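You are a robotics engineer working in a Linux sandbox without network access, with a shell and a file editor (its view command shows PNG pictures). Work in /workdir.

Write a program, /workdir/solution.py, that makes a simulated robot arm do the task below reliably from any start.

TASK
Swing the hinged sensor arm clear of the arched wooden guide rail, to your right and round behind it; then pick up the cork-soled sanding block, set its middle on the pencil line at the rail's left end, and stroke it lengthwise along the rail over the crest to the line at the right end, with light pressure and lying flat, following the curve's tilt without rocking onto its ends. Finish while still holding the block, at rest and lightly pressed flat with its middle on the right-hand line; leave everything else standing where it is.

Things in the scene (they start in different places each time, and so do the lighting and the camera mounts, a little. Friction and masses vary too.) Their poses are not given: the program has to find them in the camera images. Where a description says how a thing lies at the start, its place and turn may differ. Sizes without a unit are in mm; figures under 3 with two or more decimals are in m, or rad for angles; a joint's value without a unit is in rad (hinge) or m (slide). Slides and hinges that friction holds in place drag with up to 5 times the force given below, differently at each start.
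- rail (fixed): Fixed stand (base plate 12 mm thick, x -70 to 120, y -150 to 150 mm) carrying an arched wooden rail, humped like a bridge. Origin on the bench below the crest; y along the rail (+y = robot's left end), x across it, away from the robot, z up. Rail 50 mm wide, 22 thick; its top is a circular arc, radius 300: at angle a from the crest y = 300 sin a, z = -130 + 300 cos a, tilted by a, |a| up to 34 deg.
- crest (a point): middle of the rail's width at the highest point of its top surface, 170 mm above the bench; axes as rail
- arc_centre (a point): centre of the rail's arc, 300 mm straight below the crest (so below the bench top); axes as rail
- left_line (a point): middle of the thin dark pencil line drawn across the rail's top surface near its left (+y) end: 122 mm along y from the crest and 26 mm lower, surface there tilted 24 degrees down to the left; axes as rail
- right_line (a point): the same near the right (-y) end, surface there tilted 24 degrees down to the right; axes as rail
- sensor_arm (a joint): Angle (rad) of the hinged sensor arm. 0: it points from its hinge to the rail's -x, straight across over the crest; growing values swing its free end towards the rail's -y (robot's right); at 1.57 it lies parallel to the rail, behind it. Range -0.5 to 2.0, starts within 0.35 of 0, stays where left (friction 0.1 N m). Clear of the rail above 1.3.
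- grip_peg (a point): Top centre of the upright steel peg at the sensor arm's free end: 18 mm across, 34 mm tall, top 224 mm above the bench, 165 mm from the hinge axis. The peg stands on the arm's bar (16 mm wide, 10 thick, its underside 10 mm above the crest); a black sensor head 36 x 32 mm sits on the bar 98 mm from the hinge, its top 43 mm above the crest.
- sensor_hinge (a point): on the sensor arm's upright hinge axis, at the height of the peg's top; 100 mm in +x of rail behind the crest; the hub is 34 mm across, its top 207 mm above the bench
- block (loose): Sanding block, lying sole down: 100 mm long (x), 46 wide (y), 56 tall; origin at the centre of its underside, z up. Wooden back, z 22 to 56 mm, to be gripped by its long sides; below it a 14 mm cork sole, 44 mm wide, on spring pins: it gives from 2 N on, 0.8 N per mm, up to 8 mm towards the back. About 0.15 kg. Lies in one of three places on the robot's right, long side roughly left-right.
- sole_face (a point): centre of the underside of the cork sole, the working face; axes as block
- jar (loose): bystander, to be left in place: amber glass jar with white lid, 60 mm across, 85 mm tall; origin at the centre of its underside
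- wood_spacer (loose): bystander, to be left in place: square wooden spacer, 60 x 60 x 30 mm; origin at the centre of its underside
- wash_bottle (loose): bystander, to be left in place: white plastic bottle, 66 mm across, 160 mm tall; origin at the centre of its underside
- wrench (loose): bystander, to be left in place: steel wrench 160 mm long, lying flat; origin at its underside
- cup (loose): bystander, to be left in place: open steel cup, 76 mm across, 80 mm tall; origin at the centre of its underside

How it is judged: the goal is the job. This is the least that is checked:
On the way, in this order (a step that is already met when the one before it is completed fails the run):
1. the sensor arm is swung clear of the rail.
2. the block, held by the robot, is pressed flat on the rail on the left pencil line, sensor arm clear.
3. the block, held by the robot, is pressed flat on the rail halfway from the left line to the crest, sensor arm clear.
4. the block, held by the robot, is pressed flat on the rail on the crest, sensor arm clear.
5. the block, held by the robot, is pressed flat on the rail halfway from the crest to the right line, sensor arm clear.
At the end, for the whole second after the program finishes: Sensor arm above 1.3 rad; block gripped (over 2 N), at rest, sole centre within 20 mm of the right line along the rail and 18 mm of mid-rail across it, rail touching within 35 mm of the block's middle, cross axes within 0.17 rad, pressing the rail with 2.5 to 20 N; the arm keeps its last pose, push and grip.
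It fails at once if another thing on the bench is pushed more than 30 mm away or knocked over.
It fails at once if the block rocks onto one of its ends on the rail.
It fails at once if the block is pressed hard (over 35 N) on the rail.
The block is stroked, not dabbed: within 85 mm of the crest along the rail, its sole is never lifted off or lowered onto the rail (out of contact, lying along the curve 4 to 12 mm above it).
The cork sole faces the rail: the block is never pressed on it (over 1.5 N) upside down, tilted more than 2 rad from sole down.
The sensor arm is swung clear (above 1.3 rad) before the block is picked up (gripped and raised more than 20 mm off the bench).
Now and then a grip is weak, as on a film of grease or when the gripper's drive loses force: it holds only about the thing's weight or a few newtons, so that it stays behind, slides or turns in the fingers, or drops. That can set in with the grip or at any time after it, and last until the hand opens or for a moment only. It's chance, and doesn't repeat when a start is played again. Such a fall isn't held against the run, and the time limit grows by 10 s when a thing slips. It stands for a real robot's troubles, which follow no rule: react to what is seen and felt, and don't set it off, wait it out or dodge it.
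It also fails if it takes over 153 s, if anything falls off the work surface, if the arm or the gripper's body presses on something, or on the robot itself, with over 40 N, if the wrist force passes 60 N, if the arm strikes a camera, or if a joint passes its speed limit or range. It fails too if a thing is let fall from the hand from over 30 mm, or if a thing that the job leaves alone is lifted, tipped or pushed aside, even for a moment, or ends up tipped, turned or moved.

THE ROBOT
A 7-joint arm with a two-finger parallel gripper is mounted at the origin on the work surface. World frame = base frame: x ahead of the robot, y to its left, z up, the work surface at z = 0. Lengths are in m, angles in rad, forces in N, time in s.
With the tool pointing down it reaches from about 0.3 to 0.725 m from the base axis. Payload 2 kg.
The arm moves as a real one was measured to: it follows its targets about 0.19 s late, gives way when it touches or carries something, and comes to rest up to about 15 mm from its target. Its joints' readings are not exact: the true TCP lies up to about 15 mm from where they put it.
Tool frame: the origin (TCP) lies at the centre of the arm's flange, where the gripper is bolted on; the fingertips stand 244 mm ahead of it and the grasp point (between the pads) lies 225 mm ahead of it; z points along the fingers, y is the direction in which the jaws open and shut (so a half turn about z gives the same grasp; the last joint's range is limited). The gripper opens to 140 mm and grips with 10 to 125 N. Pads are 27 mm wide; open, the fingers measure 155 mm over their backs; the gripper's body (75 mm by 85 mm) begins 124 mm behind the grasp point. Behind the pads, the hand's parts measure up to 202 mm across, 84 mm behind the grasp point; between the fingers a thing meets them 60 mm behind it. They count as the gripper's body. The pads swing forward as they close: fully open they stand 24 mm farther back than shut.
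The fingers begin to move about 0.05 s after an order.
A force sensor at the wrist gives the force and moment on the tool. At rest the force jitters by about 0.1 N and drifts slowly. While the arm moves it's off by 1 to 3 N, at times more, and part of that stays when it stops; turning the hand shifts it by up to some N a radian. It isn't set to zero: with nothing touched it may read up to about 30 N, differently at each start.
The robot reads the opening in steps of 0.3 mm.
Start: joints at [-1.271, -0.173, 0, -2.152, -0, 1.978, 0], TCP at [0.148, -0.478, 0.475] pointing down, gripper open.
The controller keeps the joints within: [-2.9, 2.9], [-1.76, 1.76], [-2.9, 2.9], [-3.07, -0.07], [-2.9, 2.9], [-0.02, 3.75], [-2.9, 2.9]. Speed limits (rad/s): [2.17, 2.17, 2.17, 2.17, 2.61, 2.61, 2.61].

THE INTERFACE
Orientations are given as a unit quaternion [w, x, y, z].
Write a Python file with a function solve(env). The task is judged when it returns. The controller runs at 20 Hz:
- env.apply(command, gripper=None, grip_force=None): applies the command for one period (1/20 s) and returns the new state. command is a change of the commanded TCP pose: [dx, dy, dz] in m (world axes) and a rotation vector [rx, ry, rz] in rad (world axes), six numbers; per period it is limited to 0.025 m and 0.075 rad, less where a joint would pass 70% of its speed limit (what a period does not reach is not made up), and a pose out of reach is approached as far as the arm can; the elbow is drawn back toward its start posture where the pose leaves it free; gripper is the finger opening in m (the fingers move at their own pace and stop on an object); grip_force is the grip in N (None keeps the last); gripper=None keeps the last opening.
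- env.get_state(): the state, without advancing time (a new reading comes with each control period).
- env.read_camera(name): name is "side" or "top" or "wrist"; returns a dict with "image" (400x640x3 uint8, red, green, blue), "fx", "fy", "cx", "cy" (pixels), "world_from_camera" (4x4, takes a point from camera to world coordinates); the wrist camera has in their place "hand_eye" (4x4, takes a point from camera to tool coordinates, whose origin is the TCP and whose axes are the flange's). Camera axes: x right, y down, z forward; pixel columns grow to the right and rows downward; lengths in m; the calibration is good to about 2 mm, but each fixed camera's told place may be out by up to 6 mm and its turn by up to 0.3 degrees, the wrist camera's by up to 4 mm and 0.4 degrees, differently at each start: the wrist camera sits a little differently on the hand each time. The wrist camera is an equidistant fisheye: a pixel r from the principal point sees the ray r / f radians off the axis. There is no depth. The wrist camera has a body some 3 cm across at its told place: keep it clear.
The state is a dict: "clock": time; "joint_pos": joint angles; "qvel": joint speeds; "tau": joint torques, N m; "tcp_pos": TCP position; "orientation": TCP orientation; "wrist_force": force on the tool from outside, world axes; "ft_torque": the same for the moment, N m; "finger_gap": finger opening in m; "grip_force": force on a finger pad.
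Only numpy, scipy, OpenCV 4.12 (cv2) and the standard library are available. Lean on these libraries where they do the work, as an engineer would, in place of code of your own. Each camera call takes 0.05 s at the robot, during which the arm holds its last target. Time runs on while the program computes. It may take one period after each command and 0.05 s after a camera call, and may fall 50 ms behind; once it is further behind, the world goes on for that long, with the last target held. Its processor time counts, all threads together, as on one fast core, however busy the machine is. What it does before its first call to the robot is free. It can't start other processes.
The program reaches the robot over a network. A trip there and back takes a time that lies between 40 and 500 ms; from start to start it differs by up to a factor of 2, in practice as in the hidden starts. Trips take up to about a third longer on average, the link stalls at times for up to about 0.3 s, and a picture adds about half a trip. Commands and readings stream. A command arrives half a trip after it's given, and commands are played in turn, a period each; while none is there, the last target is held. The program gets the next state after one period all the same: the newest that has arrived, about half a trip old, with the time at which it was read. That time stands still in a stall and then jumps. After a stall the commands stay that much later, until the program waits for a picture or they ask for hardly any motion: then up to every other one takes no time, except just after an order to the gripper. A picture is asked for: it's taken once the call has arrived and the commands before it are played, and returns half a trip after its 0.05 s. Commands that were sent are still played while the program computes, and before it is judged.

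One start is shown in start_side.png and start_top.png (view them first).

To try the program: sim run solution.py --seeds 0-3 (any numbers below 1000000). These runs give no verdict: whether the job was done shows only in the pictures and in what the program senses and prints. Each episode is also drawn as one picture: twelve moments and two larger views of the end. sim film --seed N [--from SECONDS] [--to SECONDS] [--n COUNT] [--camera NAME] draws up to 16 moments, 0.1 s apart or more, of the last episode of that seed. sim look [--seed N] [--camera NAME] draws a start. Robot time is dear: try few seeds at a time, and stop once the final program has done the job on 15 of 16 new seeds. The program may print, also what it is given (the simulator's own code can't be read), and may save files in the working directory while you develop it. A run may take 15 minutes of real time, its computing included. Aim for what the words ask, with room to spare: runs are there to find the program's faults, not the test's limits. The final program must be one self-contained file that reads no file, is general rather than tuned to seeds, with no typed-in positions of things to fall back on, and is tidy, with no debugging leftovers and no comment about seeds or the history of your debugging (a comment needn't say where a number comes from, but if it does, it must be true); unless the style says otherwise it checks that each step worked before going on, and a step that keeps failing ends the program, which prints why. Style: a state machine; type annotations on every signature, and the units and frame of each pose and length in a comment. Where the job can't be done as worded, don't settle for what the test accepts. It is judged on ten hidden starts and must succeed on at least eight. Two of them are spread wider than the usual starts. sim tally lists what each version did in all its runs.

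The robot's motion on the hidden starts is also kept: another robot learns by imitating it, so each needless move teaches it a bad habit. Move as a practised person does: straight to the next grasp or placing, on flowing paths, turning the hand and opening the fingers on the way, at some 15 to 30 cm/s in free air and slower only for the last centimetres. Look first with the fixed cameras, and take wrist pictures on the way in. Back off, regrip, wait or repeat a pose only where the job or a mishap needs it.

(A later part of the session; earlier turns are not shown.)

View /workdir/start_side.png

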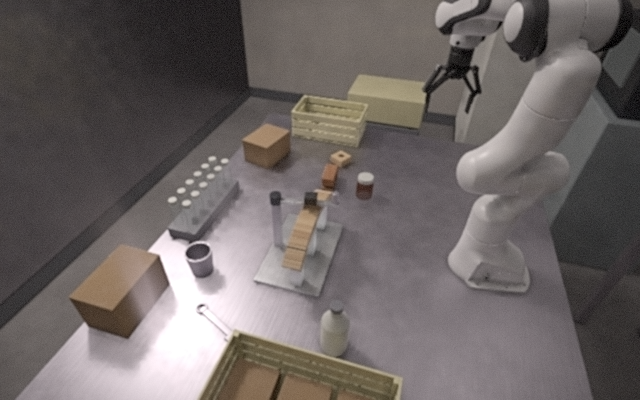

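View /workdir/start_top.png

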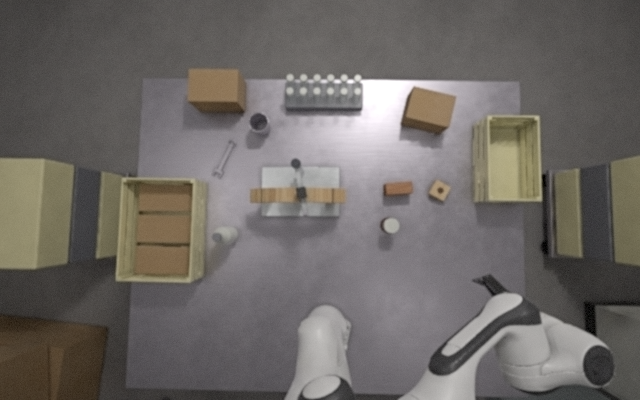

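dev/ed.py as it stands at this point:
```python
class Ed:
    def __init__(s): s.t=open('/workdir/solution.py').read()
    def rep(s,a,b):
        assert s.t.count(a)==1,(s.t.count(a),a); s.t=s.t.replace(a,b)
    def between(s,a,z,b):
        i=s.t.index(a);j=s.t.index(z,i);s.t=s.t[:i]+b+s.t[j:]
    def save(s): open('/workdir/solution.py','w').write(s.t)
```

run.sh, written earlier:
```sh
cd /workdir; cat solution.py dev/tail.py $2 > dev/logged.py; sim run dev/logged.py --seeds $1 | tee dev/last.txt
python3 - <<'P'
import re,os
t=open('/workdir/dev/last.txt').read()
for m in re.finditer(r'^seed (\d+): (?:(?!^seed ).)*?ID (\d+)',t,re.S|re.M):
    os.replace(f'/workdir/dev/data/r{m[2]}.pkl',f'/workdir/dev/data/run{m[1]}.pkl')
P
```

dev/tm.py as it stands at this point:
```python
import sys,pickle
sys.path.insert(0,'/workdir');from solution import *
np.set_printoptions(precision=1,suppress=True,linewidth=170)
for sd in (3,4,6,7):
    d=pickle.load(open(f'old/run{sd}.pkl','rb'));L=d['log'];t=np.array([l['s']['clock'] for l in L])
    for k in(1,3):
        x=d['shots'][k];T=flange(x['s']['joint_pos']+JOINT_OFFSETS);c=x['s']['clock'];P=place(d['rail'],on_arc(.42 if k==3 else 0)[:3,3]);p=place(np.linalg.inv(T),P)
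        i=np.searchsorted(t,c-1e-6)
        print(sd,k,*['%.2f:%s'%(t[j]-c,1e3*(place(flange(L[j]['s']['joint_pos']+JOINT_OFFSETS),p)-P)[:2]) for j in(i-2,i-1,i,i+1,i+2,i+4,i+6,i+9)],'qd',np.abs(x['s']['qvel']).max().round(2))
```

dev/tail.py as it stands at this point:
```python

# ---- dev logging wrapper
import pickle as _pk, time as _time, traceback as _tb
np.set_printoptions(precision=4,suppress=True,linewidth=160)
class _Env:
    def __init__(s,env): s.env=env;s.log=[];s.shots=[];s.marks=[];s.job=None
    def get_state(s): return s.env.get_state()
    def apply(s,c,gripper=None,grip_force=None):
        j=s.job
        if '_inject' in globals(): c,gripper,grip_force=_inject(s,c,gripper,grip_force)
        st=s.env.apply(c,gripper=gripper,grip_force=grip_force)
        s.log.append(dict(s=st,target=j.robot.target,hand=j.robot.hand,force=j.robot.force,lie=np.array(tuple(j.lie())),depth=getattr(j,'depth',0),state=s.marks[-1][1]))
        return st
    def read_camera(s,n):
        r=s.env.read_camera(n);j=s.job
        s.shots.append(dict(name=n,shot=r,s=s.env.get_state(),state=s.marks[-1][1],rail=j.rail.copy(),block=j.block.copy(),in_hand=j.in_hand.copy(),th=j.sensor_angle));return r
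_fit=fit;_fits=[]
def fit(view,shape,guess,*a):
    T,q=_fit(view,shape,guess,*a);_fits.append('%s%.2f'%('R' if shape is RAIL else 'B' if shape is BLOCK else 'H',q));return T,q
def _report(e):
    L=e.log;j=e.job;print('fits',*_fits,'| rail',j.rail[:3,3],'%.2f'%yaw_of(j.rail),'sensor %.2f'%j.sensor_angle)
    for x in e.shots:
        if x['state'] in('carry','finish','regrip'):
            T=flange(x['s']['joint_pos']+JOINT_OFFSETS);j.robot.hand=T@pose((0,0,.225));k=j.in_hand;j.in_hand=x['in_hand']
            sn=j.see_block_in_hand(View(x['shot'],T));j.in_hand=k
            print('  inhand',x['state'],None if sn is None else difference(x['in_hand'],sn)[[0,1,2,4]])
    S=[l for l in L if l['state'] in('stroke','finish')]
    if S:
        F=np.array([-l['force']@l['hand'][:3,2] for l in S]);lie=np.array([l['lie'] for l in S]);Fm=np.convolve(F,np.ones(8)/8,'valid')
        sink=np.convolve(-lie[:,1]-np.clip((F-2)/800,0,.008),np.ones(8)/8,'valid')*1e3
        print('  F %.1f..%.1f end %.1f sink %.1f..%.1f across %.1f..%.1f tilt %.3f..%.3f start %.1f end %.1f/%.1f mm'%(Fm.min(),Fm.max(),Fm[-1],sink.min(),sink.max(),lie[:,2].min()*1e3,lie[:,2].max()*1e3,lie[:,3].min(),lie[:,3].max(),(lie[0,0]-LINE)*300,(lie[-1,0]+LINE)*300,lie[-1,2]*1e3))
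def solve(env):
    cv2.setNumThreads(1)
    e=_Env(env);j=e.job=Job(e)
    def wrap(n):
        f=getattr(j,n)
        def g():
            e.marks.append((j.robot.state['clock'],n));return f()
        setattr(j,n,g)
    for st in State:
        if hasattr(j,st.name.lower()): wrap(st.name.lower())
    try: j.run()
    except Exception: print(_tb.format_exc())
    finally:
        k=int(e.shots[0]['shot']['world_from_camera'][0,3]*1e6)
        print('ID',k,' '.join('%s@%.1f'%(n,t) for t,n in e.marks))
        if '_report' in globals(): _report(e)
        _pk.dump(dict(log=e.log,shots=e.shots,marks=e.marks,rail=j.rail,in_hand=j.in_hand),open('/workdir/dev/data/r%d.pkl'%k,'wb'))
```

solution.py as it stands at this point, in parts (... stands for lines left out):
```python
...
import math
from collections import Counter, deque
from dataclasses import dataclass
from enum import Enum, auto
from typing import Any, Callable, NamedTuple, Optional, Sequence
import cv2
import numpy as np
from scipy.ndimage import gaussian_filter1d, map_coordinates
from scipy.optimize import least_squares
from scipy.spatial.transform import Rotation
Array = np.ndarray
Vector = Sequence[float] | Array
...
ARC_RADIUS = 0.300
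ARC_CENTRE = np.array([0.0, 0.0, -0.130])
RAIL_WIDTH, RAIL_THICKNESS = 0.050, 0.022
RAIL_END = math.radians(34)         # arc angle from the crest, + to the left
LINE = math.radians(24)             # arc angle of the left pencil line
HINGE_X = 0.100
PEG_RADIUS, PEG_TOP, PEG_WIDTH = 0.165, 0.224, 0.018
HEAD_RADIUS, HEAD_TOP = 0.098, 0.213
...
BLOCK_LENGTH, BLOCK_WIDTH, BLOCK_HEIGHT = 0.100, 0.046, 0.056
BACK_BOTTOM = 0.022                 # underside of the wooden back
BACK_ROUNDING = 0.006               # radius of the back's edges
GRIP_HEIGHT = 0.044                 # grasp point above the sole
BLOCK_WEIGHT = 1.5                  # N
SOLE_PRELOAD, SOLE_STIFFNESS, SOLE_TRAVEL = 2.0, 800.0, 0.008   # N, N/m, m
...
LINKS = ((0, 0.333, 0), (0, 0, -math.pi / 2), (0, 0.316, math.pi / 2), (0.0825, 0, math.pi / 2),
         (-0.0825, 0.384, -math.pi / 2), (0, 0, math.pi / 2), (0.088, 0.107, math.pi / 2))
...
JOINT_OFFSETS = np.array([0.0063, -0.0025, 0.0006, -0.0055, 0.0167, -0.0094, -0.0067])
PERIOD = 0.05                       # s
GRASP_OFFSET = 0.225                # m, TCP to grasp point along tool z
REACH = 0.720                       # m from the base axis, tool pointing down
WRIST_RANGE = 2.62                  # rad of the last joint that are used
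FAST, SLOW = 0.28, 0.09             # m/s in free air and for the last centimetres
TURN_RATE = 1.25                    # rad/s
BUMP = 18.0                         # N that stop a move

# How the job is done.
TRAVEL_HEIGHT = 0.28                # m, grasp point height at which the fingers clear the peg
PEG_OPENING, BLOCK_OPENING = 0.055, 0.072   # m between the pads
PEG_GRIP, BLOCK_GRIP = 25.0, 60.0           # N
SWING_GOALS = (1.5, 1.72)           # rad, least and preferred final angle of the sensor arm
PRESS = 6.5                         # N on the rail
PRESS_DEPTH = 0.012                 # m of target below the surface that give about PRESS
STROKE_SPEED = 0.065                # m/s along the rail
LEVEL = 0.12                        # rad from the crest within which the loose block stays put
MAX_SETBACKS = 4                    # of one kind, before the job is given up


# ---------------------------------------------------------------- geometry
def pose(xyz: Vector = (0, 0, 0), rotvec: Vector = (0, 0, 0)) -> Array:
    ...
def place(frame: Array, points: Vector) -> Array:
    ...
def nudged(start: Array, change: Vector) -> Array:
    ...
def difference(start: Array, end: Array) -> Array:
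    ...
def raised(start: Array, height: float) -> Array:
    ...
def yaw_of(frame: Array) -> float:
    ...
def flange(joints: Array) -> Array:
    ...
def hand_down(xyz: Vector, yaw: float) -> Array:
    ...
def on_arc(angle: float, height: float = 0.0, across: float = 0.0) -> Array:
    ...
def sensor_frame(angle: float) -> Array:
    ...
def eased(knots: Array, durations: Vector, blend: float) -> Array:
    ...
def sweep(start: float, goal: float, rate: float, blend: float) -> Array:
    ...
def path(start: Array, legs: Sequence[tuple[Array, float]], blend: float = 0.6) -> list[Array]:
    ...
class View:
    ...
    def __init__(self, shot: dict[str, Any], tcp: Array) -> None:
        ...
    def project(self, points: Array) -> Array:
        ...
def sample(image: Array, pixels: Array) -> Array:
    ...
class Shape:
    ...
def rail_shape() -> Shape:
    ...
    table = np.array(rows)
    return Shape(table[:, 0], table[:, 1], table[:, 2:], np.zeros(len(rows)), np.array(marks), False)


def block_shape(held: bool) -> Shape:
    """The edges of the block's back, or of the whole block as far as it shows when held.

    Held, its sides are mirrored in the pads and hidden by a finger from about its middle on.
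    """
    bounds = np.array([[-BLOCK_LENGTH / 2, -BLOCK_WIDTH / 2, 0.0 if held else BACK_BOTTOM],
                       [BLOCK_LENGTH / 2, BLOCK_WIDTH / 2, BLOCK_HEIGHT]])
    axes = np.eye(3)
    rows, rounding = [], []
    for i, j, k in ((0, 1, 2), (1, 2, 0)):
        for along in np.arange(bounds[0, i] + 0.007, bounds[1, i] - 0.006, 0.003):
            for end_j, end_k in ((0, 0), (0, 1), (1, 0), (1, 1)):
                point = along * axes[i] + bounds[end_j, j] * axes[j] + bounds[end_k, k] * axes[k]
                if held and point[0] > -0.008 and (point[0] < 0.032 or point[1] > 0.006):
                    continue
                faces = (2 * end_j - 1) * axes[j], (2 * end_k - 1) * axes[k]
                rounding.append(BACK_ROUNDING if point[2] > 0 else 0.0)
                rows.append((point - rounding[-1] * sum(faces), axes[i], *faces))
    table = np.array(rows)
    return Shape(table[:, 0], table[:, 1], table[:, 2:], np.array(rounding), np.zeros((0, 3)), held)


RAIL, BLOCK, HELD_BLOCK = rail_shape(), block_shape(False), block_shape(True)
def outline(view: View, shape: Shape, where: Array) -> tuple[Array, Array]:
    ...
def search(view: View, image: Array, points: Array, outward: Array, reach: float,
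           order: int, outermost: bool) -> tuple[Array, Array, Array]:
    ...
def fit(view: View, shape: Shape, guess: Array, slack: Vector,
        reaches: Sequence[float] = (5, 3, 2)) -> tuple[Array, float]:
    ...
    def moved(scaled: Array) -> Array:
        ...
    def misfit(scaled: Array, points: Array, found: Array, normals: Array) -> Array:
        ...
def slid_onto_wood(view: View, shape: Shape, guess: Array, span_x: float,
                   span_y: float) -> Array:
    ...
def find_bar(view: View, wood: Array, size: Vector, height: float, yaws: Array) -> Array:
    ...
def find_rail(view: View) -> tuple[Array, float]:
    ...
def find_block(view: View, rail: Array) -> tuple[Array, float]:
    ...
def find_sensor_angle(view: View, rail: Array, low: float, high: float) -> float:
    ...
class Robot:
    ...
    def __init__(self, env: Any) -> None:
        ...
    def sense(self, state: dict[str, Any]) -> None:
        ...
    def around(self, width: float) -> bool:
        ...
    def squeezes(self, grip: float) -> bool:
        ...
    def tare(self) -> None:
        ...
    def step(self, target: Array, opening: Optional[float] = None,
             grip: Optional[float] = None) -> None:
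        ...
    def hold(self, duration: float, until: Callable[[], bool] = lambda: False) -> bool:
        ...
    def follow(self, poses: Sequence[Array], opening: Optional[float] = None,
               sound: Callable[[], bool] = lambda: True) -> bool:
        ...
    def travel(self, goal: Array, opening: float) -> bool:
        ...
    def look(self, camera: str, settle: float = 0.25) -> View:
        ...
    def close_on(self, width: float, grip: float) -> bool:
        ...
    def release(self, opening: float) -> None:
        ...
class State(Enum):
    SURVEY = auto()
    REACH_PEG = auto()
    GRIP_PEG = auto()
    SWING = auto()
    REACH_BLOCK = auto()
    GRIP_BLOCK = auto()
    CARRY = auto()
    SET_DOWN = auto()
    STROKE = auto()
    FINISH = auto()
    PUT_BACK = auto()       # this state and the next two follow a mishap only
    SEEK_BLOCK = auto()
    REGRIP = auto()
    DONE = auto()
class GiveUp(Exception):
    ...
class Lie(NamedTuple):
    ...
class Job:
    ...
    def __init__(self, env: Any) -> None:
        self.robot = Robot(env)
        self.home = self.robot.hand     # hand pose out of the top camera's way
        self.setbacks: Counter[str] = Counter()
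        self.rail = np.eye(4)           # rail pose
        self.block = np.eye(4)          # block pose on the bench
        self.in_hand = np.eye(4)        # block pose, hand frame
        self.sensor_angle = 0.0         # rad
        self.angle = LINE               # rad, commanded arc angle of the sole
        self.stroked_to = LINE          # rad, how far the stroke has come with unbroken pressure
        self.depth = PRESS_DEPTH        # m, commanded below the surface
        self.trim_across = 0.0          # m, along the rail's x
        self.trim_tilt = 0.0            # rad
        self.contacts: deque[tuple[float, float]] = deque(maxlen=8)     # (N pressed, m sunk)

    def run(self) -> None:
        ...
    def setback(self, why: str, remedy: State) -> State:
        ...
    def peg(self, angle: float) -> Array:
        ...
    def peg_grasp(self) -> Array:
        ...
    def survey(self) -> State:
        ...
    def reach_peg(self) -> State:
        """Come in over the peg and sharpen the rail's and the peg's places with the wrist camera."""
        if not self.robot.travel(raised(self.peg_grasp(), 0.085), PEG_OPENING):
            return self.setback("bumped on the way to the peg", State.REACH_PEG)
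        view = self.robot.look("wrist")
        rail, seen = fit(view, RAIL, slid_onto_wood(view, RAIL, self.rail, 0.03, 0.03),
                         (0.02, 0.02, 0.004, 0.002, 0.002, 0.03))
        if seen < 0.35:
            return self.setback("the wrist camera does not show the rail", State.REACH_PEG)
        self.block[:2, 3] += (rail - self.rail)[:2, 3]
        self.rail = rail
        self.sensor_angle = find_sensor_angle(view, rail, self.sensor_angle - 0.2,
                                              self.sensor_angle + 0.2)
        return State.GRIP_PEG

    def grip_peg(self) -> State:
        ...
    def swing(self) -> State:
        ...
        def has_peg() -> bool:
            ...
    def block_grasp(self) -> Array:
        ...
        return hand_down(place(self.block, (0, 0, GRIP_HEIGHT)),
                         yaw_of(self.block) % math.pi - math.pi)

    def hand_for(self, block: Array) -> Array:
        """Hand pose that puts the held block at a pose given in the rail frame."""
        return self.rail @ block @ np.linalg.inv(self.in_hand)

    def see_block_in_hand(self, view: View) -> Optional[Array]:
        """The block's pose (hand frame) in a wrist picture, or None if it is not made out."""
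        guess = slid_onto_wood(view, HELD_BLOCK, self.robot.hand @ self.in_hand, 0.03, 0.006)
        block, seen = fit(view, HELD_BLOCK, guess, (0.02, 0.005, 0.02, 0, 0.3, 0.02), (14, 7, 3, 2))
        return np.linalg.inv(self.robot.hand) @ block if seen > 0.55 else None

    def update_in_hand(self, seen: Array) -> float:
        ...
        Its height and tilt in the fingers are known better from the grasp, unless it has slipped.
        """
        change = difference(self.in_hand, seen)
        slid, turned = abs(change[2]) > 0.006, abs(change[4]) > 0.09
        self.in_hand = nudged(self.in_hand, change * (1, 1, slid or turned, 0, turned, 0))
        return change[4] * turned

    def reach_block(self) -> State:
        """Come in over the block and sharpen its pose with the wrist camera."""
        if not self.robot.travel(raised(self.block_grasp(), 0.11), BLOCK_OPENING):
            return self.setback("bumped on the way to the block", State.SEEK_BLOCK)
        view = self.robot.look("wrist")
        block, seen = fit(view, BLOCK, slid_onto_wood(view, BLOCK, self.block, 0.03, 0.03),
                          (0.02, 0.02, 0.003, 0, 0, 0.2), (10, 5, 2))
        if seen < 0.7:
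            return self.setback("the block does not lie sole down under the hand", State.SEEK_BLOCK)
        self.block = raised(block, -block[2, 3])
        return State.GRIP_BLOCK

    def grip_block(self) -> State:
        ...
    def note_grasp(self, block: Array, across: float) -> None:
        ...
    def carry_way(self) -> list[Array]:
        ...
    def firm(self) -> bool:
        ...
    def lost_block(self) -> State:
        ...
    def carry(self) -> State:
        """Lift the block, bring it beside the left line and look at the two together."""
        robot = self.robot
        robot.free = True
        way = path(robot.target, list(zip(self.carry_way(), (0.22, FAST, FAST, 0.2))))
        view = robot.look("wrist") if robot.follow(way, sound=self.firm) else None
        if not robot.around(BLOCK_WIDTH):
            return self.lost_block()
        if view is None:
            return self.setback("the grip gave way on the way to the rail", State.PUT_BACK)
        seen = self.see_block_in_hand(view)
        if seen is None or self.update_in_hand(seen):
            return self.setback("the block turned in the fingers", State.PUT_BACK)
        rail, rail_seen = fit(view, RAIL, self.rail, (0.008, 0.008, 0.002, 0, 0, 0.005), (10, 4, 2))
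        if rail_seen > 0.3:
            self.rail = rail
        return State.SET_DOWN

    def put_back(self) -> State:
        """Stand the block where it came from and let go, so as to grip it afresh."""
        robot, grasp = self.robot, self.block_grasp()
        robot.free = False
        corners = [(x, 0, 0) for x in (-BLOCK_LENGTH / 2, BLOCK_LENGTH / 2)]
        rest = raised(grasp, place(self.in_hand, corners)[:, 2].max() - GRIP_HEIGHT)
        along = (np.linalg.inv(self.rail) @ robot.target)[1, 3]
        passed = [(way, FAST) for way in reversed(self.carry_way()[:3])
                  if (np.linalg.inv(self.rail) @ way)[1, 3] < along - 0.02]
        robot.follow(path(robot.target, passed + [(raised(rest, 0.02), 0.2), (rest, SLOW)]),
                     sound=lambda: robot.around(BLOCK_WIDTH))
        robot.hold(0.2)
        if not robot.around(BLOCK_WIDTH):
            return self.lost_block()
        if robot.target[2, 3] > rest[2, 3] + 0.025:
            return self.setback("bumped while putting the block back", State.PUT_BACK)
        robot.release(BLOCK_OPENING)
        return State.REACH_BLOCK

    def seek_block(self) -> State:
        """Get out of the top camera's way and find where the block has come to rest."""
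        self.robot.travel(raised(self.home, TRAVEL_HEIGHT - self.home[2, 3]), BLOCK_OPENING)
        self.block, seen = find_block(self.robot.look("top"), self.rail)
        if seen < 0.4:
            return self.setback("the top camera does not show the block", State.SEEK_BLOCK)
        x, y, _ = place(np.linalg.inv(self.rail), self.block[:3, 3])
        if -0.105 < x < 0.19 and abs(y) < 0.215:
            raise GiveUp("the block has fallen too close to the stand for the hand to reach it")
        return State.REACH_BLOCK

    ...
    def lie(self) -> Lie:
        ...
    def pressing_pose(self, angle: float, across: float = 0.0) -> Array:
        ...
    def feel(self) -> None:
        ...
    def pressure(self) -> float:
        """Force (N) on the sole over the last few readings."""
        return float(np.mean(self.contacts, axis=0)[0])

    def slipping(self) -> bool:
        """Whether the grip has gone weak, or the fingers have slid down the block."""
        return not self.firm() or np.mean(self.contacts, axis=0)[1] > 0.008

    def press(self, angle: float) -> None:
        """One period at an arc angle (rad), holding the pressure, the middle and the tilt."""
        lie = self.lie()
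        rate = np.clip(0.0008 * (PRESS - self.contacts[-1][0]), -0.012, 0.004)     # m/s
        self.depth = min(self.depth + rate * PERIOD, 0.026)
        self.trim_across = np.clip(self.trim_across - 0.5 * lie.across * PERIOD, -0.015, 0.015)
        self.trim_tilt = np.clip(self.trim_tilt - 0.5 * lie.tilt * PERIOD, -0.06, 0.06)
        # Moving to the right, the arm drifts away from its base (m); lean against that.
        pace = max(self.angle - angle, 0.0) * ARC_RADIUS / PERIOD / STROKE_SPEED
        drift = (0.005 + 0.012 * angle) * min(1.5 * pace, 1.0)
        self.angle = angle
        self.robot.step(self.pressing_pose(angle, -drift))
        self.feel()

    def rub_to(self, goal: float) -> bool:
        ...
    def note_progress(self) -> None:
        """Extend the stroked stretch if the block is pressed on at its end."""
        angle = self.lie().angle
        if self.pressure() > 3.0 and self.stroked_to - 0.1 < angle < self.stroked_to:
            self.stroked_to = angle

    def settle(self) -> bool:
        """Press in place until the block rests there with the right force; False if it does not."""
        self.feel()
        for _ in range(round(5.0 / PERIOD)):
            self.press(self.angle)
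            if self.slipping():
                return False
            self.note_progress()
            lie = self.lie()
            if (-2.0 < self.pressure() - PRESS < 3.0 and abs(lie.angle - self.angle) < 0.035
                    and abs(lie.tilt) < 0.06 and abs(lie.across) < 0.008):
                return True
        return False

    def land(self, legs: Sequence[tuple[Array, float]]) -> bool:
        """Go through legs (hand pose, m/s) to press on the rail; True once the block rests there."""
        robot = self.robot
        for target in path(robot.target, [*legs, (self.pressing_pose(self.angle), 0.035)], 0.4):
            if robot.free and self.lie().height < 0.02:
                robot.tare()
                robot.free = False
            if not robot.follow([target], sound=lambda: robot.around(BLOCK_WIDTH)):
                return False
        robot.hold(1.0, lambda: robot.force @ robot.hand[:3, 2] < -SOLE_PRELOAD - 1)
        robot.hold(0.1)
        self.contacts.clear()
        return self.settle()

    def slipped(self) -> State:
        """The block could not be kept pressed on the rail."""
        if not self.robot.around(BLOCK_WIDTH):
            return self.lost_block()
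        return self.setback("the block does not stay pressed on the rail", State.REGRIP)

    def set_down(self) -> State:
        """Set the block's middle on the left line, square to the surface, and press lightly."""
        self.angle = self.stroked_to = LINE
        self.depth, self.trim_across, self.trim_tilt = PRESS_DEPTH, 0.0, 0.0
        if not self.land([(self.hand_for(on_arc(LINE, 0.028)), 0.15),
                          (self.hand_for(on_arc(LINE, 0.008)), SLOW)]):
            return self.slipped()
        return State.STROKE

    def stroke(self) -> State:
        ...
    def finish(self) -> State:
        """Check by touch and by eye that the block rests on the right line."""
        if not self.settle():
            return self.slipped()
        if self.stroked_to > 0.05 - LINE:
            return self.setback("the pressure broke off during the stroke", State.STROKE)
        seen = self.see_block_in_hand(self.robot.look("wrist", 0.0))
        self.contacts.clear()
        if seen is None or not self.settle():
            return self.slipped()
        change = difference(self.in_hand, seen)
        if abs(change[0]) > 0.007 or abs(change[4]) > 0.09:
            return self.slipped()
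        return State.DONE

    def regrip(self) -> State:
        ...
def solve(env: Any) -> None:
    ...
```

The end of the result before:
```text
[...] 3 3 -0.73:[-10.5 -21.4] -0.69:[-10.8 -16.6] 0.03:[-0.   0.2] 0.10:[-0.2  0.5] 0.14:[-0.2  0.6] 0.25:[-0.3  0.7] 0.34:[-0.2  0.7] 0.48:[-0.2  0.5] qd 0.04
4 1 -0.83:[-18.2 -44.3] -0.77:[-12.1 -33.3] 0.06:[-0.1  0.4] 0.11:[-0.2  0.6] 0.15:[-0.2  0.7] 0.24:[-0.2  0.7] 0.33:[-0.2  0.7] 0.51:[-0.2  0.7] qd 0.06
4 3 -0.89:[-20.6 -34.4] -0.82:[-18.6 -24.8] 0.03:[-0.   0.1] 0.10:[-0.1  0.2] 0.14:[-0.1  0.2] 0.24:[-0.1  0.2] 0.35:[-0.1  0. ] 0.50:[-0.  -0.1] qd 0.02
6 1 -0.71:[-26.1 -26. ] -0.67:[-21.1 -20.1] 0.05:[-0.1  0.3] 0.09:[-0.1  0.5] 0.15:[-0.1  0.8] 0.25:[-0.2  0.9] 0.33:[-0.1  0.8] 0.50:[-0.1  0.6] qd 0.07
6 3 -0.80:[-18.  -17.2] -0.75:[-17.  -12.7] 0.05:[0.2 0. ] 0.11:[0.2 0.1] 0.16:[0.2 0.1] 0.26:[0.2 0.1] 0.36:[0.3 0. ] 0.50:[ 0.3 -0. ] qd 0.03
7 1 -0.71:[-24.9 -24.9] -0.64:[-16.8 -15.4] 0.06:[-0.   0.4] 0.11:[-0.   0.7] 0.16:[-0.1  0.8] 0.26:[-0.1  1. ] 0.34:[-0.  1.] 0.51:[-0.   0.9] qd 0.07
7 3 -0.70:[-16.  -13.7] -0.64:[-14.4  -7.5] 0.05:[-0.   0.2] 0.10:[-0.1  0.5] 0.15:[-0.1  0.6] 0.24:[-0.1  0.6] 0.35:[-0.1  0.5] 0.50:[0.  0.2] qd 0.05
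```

```bash
cd /workdir/dev; cat > ov4.py <<'E'
import sys,pickle,dataclasses
sys.path.insert(0,'/workdir');from solution import *
np.set_printoptions(precision=4,suppress=True,linewidth=170)
SH=dataclasses.replace(HELD_BLOCK,points=HELD_BLOCK.points-[0,0,GRIP_HEIGHT]);U=pose((0,0,GRIP_HEIGHT))
for sd in (0,1,3,4,5,6,7):
    d=pickle.load(open(f'old/run{sd}.pkl','rb'));x=d['shots'][3];T=flange(x['s']['joint_pos']+JOINT_OFFSETS);v=View(x['shot'],T);H=T@pose((0,0,.225))
    I=x['in_hand'] if sd>1 else pose((0,0,.04),(np.pi,0,0));o=[]
    for sx,sz,sy in((.01,.01,.005),(.0007,.002,.005),(.0007,.002,.015)):
        B,q=fit(v,SH,H@I@U,(sx,0.005,sz,0,0.15,sy),(12,8,4,2));o+=[difference(I@U,np.linalg.inv(H)@B)[[0,2,4,5]],round(q,2)]
    print(sd,*o,difference(pose(rotvec=(np.pi,0,0)),I)[[0,2,4]])
E
python3 ov4.py
```

```text
0 [-0.0024  0.0029 -0.006  -0.0011] 0.98 [-0.0018  0.0034 -0.0209  0.0005] 0.98 [-0.0004  0.0044 -0.053   0.0061] 0.96 [0.   0.04 0.  ]
1 [-0.0031  0.0003  0.0487 -0.0012] 0.98 [-0.0026  0.0012  0.0578 -0.0012] 0.98 [-0.0032  0.0006  0.0716 -0.0049] 0.98 [0.   0.04 0.  ]
3 [-0.0002 -0.0024 -0.029  -0.0002] 0.94 [ 0.     -0.0022 -0.0325  0.0001] 0.96 [ 0.     -0.0022 -0.0327  0.0003] 0.96 [0.0007 0.0451 0.0022]
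4 [ 0.0022  0.0081 -0.0717 -0.0055] 0.94 [ 0.0001  0.0065 -0.0209 -0.0149] 0.96 [ 0.0001  0.0064 -0.0195 -0.0159] 0.96 [ 0.0002  0.0447 -0.0045]
5 [-0.0003  0.0034 -0.0099  0.    ] 0.94 [-0.0001  0.0035 -0.0147  0.0004] 0.94 [-0.0001  0.0036 -0.0153  0.0008] 0.94 [0.0016 0.0449 0.0025]
6 [-0.0003 -0.0018  0.0398  0.0047] 1.0 [ 0.     -0.0014  0.0324  0.006 ] 1.0 [ 0.0002 -0.0014  0.0296  0.0085] 1.0 [0.0005 0.0449 0.0008]
7 [ 0.0026  0.0016 -0.0334 -0.0006] 0.96 [ 0.0009  0.0003  0.0051 -0.0066] 0.96 [ 0.0004 -0.0001  0.0175 -0.0102] 0.98 [ 0.0006  0.0454 -0.0009]
```

```bash
cd /workdir/dev; python3 - <<'E'
from ed import Ed
e=Ed()
e.rep('''    Held, its sides are mirrored in the pads and hidden by a finger from about its middle on.
''','''    Held, its sides are mirrored in the pads and hidden by a finger from about its middle on,
    and the points are in the frame PIVOT, about which it would turn in the fingers.
''')
e.rep('''    return Shape(table[:, 0], table[:, 1], table[:, 2:], np.array(rounding), np.zeros((0, 3)), held)


''','''    points = table[:, 0] - PIVOT[:3, 3] * held
    return Shape(points, table[:, 1], table[:, 2:], np.array(rounding), np.zeros((0, 3)), held)


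PIVOT = pose((0, 0, GRIP_HEIGHT))   # block frame, midway between the pads
''')
e.rep("(0.02, 0.02, 0.004, 0.002, 0.002, 0.03)","(0.02, 0.02, 0, 0, 0, 0.03)")
e.between("    def see_block_in_hand","    def reach_block",'''    def check_hold(self, view: View) -> bool:
        """Sharpen the carried block's place in the hand; False if it has slid or turned there."""
        expected = self.robot.hand @ self.in_hand @ PIVOT
        pivot, seen = fit(view, HELD_BLOCK, expected, (0.0007, 0.005, 0.002, 0, 0.15, 0.005),
                          (12, 8, 4, 2))
        x, y, z, _, turn, _ = difference(np.eye(4), np.linalg.inv(expected) @ pivot)
        if seen < 0.7 or abs(x) > 0.007 or abs(z) > 0.011 or abs(turn) > 0.1:
            return False
        self.in_hand = self.in_hand @ pose((x, y, 0))
        return True

    def see_creep(self, view: View) -> Optional[float]:
        """How far (m, along its x) the block on the rail has crept in the fingers, if it shows."""
        expected = raised(self.robot.hand @ self.in_hand, max(self.sink(), 0.0))
        block, seen = fit(view, BLOCK, slid_onto_wood(view, BLOCK, expected, 0.036, 0.0),
                          (0.02, 0.002, 0.002, 0, 0, 0.005))
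        return float((np.linalg.inv(expected) @ block)[0, 3]) if seen > 0.45 else None

''')
e.between("        seen = self.see_block_in_hand(view)\n        if seen is None or self.update","        if rail_seen > 0.3:",'''        if not self.check_hold(view):
            return self.setback("the block has moved in the fingers", State.PUT_BACK)
        rail, rail_seen = fit(view, RAIL, self.rail, (0.008, 0.008, 0, 0, 0, 0), (12, 5, 2))
''')
e.rep("if rail_seen > 0.3:","if rail_seen > 0.2:")
e.between("        corners = [(x, 0, 0)","    def seek_block",'''        along = (np.linalg.inv(self.rail) @ robot.target)[1, 3]
        passed = [(way, FAST) for way in reversed(self.carry_way()[:3])
                  if (np.linalg.inv(self.rail) @ way)[1, 3] < along - 0.02]
        near = robot.follow(path(robot.target, passed + [(raised(grasp, 0.025), 0.2)]),
                            sound=lambda: robot.around(BLOCK_WIDTH))
        if not robot.around(BLOCK_WIDTH):
            return self.lost_block()
        if not near:
            return self.setback("bumped while putting the block back", State.PUT_BACK)
        robot.follow(path(robot.target, [(grasp, 0.025)], 0.2), sound=lambda: robot.force[2] < 5.0)
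        robot.hold(0.2)
        robot.release(BLOCK_OPENING)
        return State.REACH_BLOCK

''')
e.between("    def feel(","    def press(",'''    def sole_force(self) -> float:
        """Force (N) on the sole in the latest reading."""
        return float(self.robot.force @ (self.robot.hand @ self.in_hand)[:3, 2])

    def sink(self) -> float:
        """How much lower (m) the hand is than the surface and the sole's give account for."""
        give = np.clip((self.sole_force() - SOLE_PRELOAD) / SOLE_STIFFNESS, 0, SOLE_TRAVEL)
        return float(-self.lie().height - give)

    def feel(self) -> None:
        """Note the latest reading of the contact."""
        self.forces.append(self.sole_force())
        self.sinks.append(self.sink())

    def feel_afresh(self) -> None:
        """Forget the earlier readings of the contact."""
        self.forces.clear()
        self.sinks.clear()
        self.feel()

    def slipping(self) -> bool:
        """Whether the grip has gone weak, or the fingers have slid down the block."""
        return not self.firm() or np.mean(self.sinks) > self.sound_sink + 0.007

''')
e.rep("        self.contacts: deque[tuple[float, float]] = deque(maxlen=8)     # (N pressed, m sunk)\n",
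"""        self.forces: deque[float] = deque(maxlen=8)     # N, latest values of sole_force()
        self.sinks: deque[float] = deque(maxlen=8)      # m, latest values of sink()
        self.sound_sink = 0.0           # m, sink() with the block firmly held
""")
e.rep("self.contacts[-1][0]","self.forces[-1]")
e.rep("if self.pressure() > 3.0","if np.mean(self.forces) > 3.0")
e.rep("-2.0 < self.pressure() - PRESS < 3.0","-2.0 < np.mean(self.forces) - PRESS < 3.0")
e.rep('''does not."""
        self.feel()
''','''does not."""
''')
e.between("        robot = self.robot\n        for target in path(robot.target, [*legs","    def slipped",'''        robot = self.robot
        self.depth, self.trim_across, self.trim_tilt = PRESS_DEPTH, 0.0, 0.0
        for target in path(robot.target, [*legs, (self.pressing_pose(self.angle), 0.035)], 0.4):
            if robot.free and self.lie().height < 0.025:
                robot.tare()
                robot.free = False
            if not robot.follow([target], sound=lambda: robot.around(BLOCK_WIDTH)):
                return False
        robot.hold(1.0, lambda: self.sole_force() > SOLE_PRELOAD + 1)
        robot.hold(0.1)
        self.feel_afresh()
        self.sound_sink = 0.004     # allows for the error in the surface's height until it is felt
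        if not self.settle():
            return False
        self.sound_sink = min(float(np.mean(self.sinks)), self.sound_sink)
        return True

''')
e.rep('''        self.angle = self.stroked_to = LINE
        self.depth, self.trim_across, self.trim_tilt = PRESS_DEPTH, 0.0, 0.0
''','''        self.angle = self.stroked_to = LINE
''')
e.between('        seen = self.see_block_in_hand(self.robot.look("wrist", 0.0))',"def solve(",'''        creep = self.see_creep(self.robot.look("wrist", 0.0))
        self.feel_afresh()
        if creep is None or not self.settle():
            return self.slipped()
        if abs(creep) > 0.007:
            self.in_hand = self.in_hand @ pose((creep, 0, 0))
            self.angle -= creep / ARC_RADIUS
            self.robot.follow(path(self.robot.target, [(self.pressing_pose(self.angle), SLOW)]))
            return self.setback("the block has crept off the right line", State.STROKE)
        return State.DONE

    def regrip(self) -> State:
        """Ease the block along to where it lies safely by itself, and grip it afresh there."""
        robot = self.robot
        robot.free = False
        self.depth = min(self.depth, 0.002 - self.lie().height)
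        level = float(np.clip(self.angle, -LEVEL, LEVEL))
        glide = [self.pressing_pose(angle)
                 for angle in sweep(self.angle, level, STROKE_SPEED / ARC_RADIUS, 0.6)]
        robot.follow(path(robot.target, [(glide[0], SLOW)], 0.1) + glide,
                     sound=lambda: robot.around(BLOCK_WIDTH))
        creep = self.see_creep(robot.look("wrist"))
        if not robot.around(BLOCK_WIDTH):
            return self.lost_block()
        lie, across = self.lie(), self.in_hand[1, 3]
        self.angle = lie.angle - (creep or 0.0) / ARC_RADIUS
        block = self.rail @ on_arc(self.angle, 0.0, lie.across)
        grasp = block @ pose((0, across, GRIP_HEIGHT), (math.pi, 0, 0))
        robot.release(BLOCK_OPENING)
        robot.follow(path(robot.target, [(grasp, SLOW)], 0.3))
        if not robot.close_on(BLOCK_WIDTH, BLOCK_GRIP):
            return self.slipped()
        self.note_grasp(block, across)
        return State.STROKE if self.land([]) else self.slipped()


''')
e.rep("PRESS_DEPTH = 0.012 ","PRESS_DEPTH = 0.013 ")
e.save()
s=open('tail.py').read()
i=s.index("    for x in e.shots:\n        if x['state'] in('carry'");k=s.index("    S=[l for")
s=s[:i]+'''    g=np.array([l['s']['grip_force'] for l in L]);gp=np.array([l['s']['finger_gap'] for l in L])
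    w=[(l['state'],round(l['s']['clock'],1),round(a,1)) for l,a,b,c in zip(L[3:],g[3:],gp[3:],g) if (abs(b-.045)<.003 and a<40 and c>0 or abs(b-.017)<.003 and a<15 and c>0)]
    if w: print('  weak',len(w),w[:3],w[-1])
'''+s[k:]
s=s.replace("q));return T,q","q)+(str(difference(np.eye(4),np.linalg.inv(guess)@T)[[0,1,2,4]].round(3)) if shape is HELD_BLOCK else ''));return T,q")
s=s.replace("def _report(e):","_sc=Job.see_creep\ndef _sc2(s,v):\n    c=_sc(s,v);_fits.append('creep %s'%(c and round(c,4)));return c\nJob.see_creep=_sc2\ndef _report(e):")
s=s.replace("except Exception: print","except GiveUp as x: print('GIVEUP',x)\n    except Exception: print")
s=s.replace("sink %.1f..%.1f across","sink %.1f..%.1f (%.1f>%.1f) across").replace("sink.max(),","sink.max(),sink[0],sink[-1],")
open('tail.py','w').write(s)
E
cd ..; bash dev/run.sh 8-15 | grep -v -e drawn -e printed:
```

```text
seed 8: ran (30.19 s)
  peaks (forces smoothed over 0.04 s; joint_speed as a share of its limit): {'wrist_N': 8.19, 'joint_speed': 0.46}
    ID 416041 survey@0.0 reach_peg@0.6 grip_peg@4.9 swing@7.0 reach_block@10.1 grip_block@13.7 carry@15.9 set_down@20.2 stroke@22.3 finish@27.0
    fits R0.97 B1.00 R0.97 B0.96 H0.96[-0.    -0.002 -0.002  0.018] R0.41 B0.76 creep 0.0004 | rail [0.473  0.1307 0.    ] 0.14 sensor 1.65
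      F 4.6..7.1 end 5.8 sink -1.8..1.1 (-1.4>0.8) across -4.3..5.7 tilt -0.025..0.024 start 0.3 end -1.5/0.6 mm
seed 9: ran (28.32 s)
  peaks (forces smoothed over 0.04 s; joint_speed as a share of its limit): {'wrist_N': 6.81, 'joint_speed': 0.5}
    ID 394454 survey@0.0 reach_peg@0.5 grip_peg@4.2 swing@6.2 reach_block@8.6 grip_block@12.2 carry@14.3 set_down@18.7 stroke@21.0 finish@25.7
    fits R0.98 B1.00 R0.96 B1.00 H0.98[-0.     0.001 -0.     0.009] R0.39 B0.76 creep 0.0023 | rail [0.5892 0.018  0.    ] 0.14 sensor 1.45
      weak 1 [('reach_block', 9.2, np.float64(0.0))] ('reach_block', 9.2, np.float64(0.0))
      F 4.6..6.5 end 6.4 sink -0.4..1.3 (0.4>-0.3) across -3.5..3.7 tilt -0.017..0.028 start 0.1 end -2.3/-0.8 mm
seed 10: ran (28.52 s)
  peaks (forces smoothed over 0.04 s; joint_speed as a share of its limit): {'wrist_N': 8.94, 'joint_speed': 0.48}
    ID 420895 survey@0.0 reach_peg@0.4 grip_peg@4.5 swing@6.4 reach_block@9.4 grip_block@12.8 carry@14.9 set_down@19.4 stroke@21.4 finish@26.1
    fits R0.94 B1.00 R0.88 B0.99 H1.00[ 0.    -0.004 -0.002 -0.007] R0.44 B0.76 creep 0.0026 | rail [0.4507 0.1629 0.    ] 0.17 sensor 1.63
      F 4.1..6.8 end 6.1 sink -1.0..1.7 (-1.0>0.9) across -4.0..4.9 tilt -0.028..0.022 start 0.3 end -1.7/0.8 mm
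seed 11: ran (35.31 s)
  peaks (forces smoothed over 0.04 s; joint_speed as a share of its limit): {'wrist_N': 8.52, 'joint_speed': 0.48}
    the block does not stay pressed on the rail; next: REGRIP
    ID 391050 survey@0.0 reach_peg@0.4 grip_peg@3.9 swing@5.7 reach_block@8.4 grip_block@11.8 carry@13.9 set_down@18.5 stroke@20.4 regrip@21.5 stroke@26.2 finish@33.1
    fits R0.96 B1.00 R0.91 B1.00 H0.98[ 0.003  0.001 -0.005  0.008] R0.41 B0.74 creep -0.0058 B0.80 creep 0.0048 | rail [0.483  0.0251 0.    ] -0.24 sensor 1.62
      weak 134 [('reach_block', 8.7, np.float64(14.1)), ('reach_block', 8.8, np.float64(0.0)), ('carry', 14.2, np.float64(35.9))] ('stroke', 21.3, np.float64(34.9))
      F 4.0..7.9 end 5.0 sink -2.4..5.0 (1.0>2.1) across -5.0..6.6 tilt -0.025..0.018 start 0.6 end -0.1/0.8 mm
seed 12: ran (55.02 s, 0.05 s of it while the program computed)
  peaks (forces smoothed over 0.04 s; joint_speed as a share of its limit): {'wrist_N': 8.17, 'joint_speed': 0.56}
    the grip gave way on the way to the rail; next: PUT_BACK
    the grip gave way on the way to the rail; next: PUT_BACK
    the block does not stay pressed on the rail; next: REGRIP
    ID 403676 survey@0.0 reach_peg@0.5 grip_peg@5.0 swing@7.0 reach_block@10.0 grip_block@14.1 carry@16.4 put_back@16.9 reach_block@19.2 grip_block@21.2 carry@23.4 put_back@23.9 reach_block@26.2 grip_block@28.2 carry@30.4 set_down@35.5 stroke@37.5 regrip@40.4 stroke@46.0 finish@52.3
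    fits R0.94 B1.00 R0.67 B1.00 B1.00 B1.00 H0.96[ 0.    -0.001 -0.002 -0.026] R0.47 B0.79 creep 0.0004 B0.83 creep -0.0009 | rail [0.5804 0.1783 0.    ] -0.16 sensor 1.63
      weak 119 [('carry', 16.6, np.float64(33.2)), ('carry', 16.6, np.float64(23.8)), ('carry', 16.6, np.float64(18.9))] ('reach_block', 26.6, np.float64(23.2))
      F 3.9..7.8 end 6.0 sink -2.5..4.0 (-2.0>-0.2) across -6.2..8.7 tilt -0.043..0.017 start -0.1 end 2.1/1.5 mm
seed 13: ran (27.78 s, 0.05 s of it while the program computed)
  peaks (forces smoothed over 0.04 s; joint_speed as a share of its limit): {'wrist_N': 8.67, 'joint_speed': 0.47}
    ID 418375 survey@0.0 reach_peg@0.4 grip_peg@4.2 swing@6.0 reach_block@8.8 grip_block@12.4 carry@14.5 set_down@18.4 stroke@20.3 finish@25.0
    fits R0.98 B1.00 R0.93 B0.99 H0.96[ 0.     0.001 -0.001  0.03 ] R0.44 B0.77 creep 0.0013 | rail [0.5977 0.0315 0.    ] -0.12 sensor 1.63
      F 4.8..6.6 end 6.0 sink -2.1..1.0 (-2.0>0.7) across -2.1..5.5 tilt -0.039..0.028 start -2.9 end -0.6/-0.8 mm
seed 14: ran (28.16 s, 0.06 s of it while the program computed)
  peaks (forces smoothed over 0.04 s; joint_speed as a share of its limit): {'wrist_N': 7.23, 'joint_speed': 0.47}
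    ID 415243 survey@0.0 reach_peg@0.5 grip_peg@4.4 swing@6.3 reach_block@8.6 grip_block@12.3 carry@14.4 set_down@18.9 stroke@21.0 finish@25.7
    fits R0.98 B1.00 R0.96 B1.00 H1.00[-0.    -0.    -0.002  0.032] R0.42 B0.88 creep 0.001 | rail [0.5991 0.1027 0.    ] 0.18 sensor 1.44
      F 4.6..6.9 end 5.0 sink -2.8..2.4 (-2.7>2.2) across -3.2..4.6 tilt -0.033..0.029 start -0.7 end -1.8/-2.1 mm
seed 15: ran (28.38 s, 0.05 s of it while the program computed)
  peaks (forces smoothed over 0.04 s; joint_speed as a share of its limit): {'wrist_N': 8.98, 'joint_speed': 0.5}
    ID 391507 survey@0.0 reach_peg@0.5 grip_peg@4.5 swing@6.4 reach_block@9.3 grip_block@12.7 carry@14.8 set_down@19.1 stroke@21.1 finish@25.8
    fits R0.97 B1.00 R0.83 B0.98 H0.98[-0.    -0.005 -0.     0.027] R0.42 B0.72 creep 0.0004 | rail [0.5238 0.0719 0.    ] -0.23 sensor 1.63
      weak 1 [('reach_block', 9.8, np.float64(0.0))] ('reach_block', 9.8, np.float64(0.0))
      F 5.1..6.5 end 5.1 sink -1.8..1.2 (-1.0>1.2) across -0.0..4.6 tilt -0.041..0.023 start -0.7 end -0.4/3.4 mm
8 run
```

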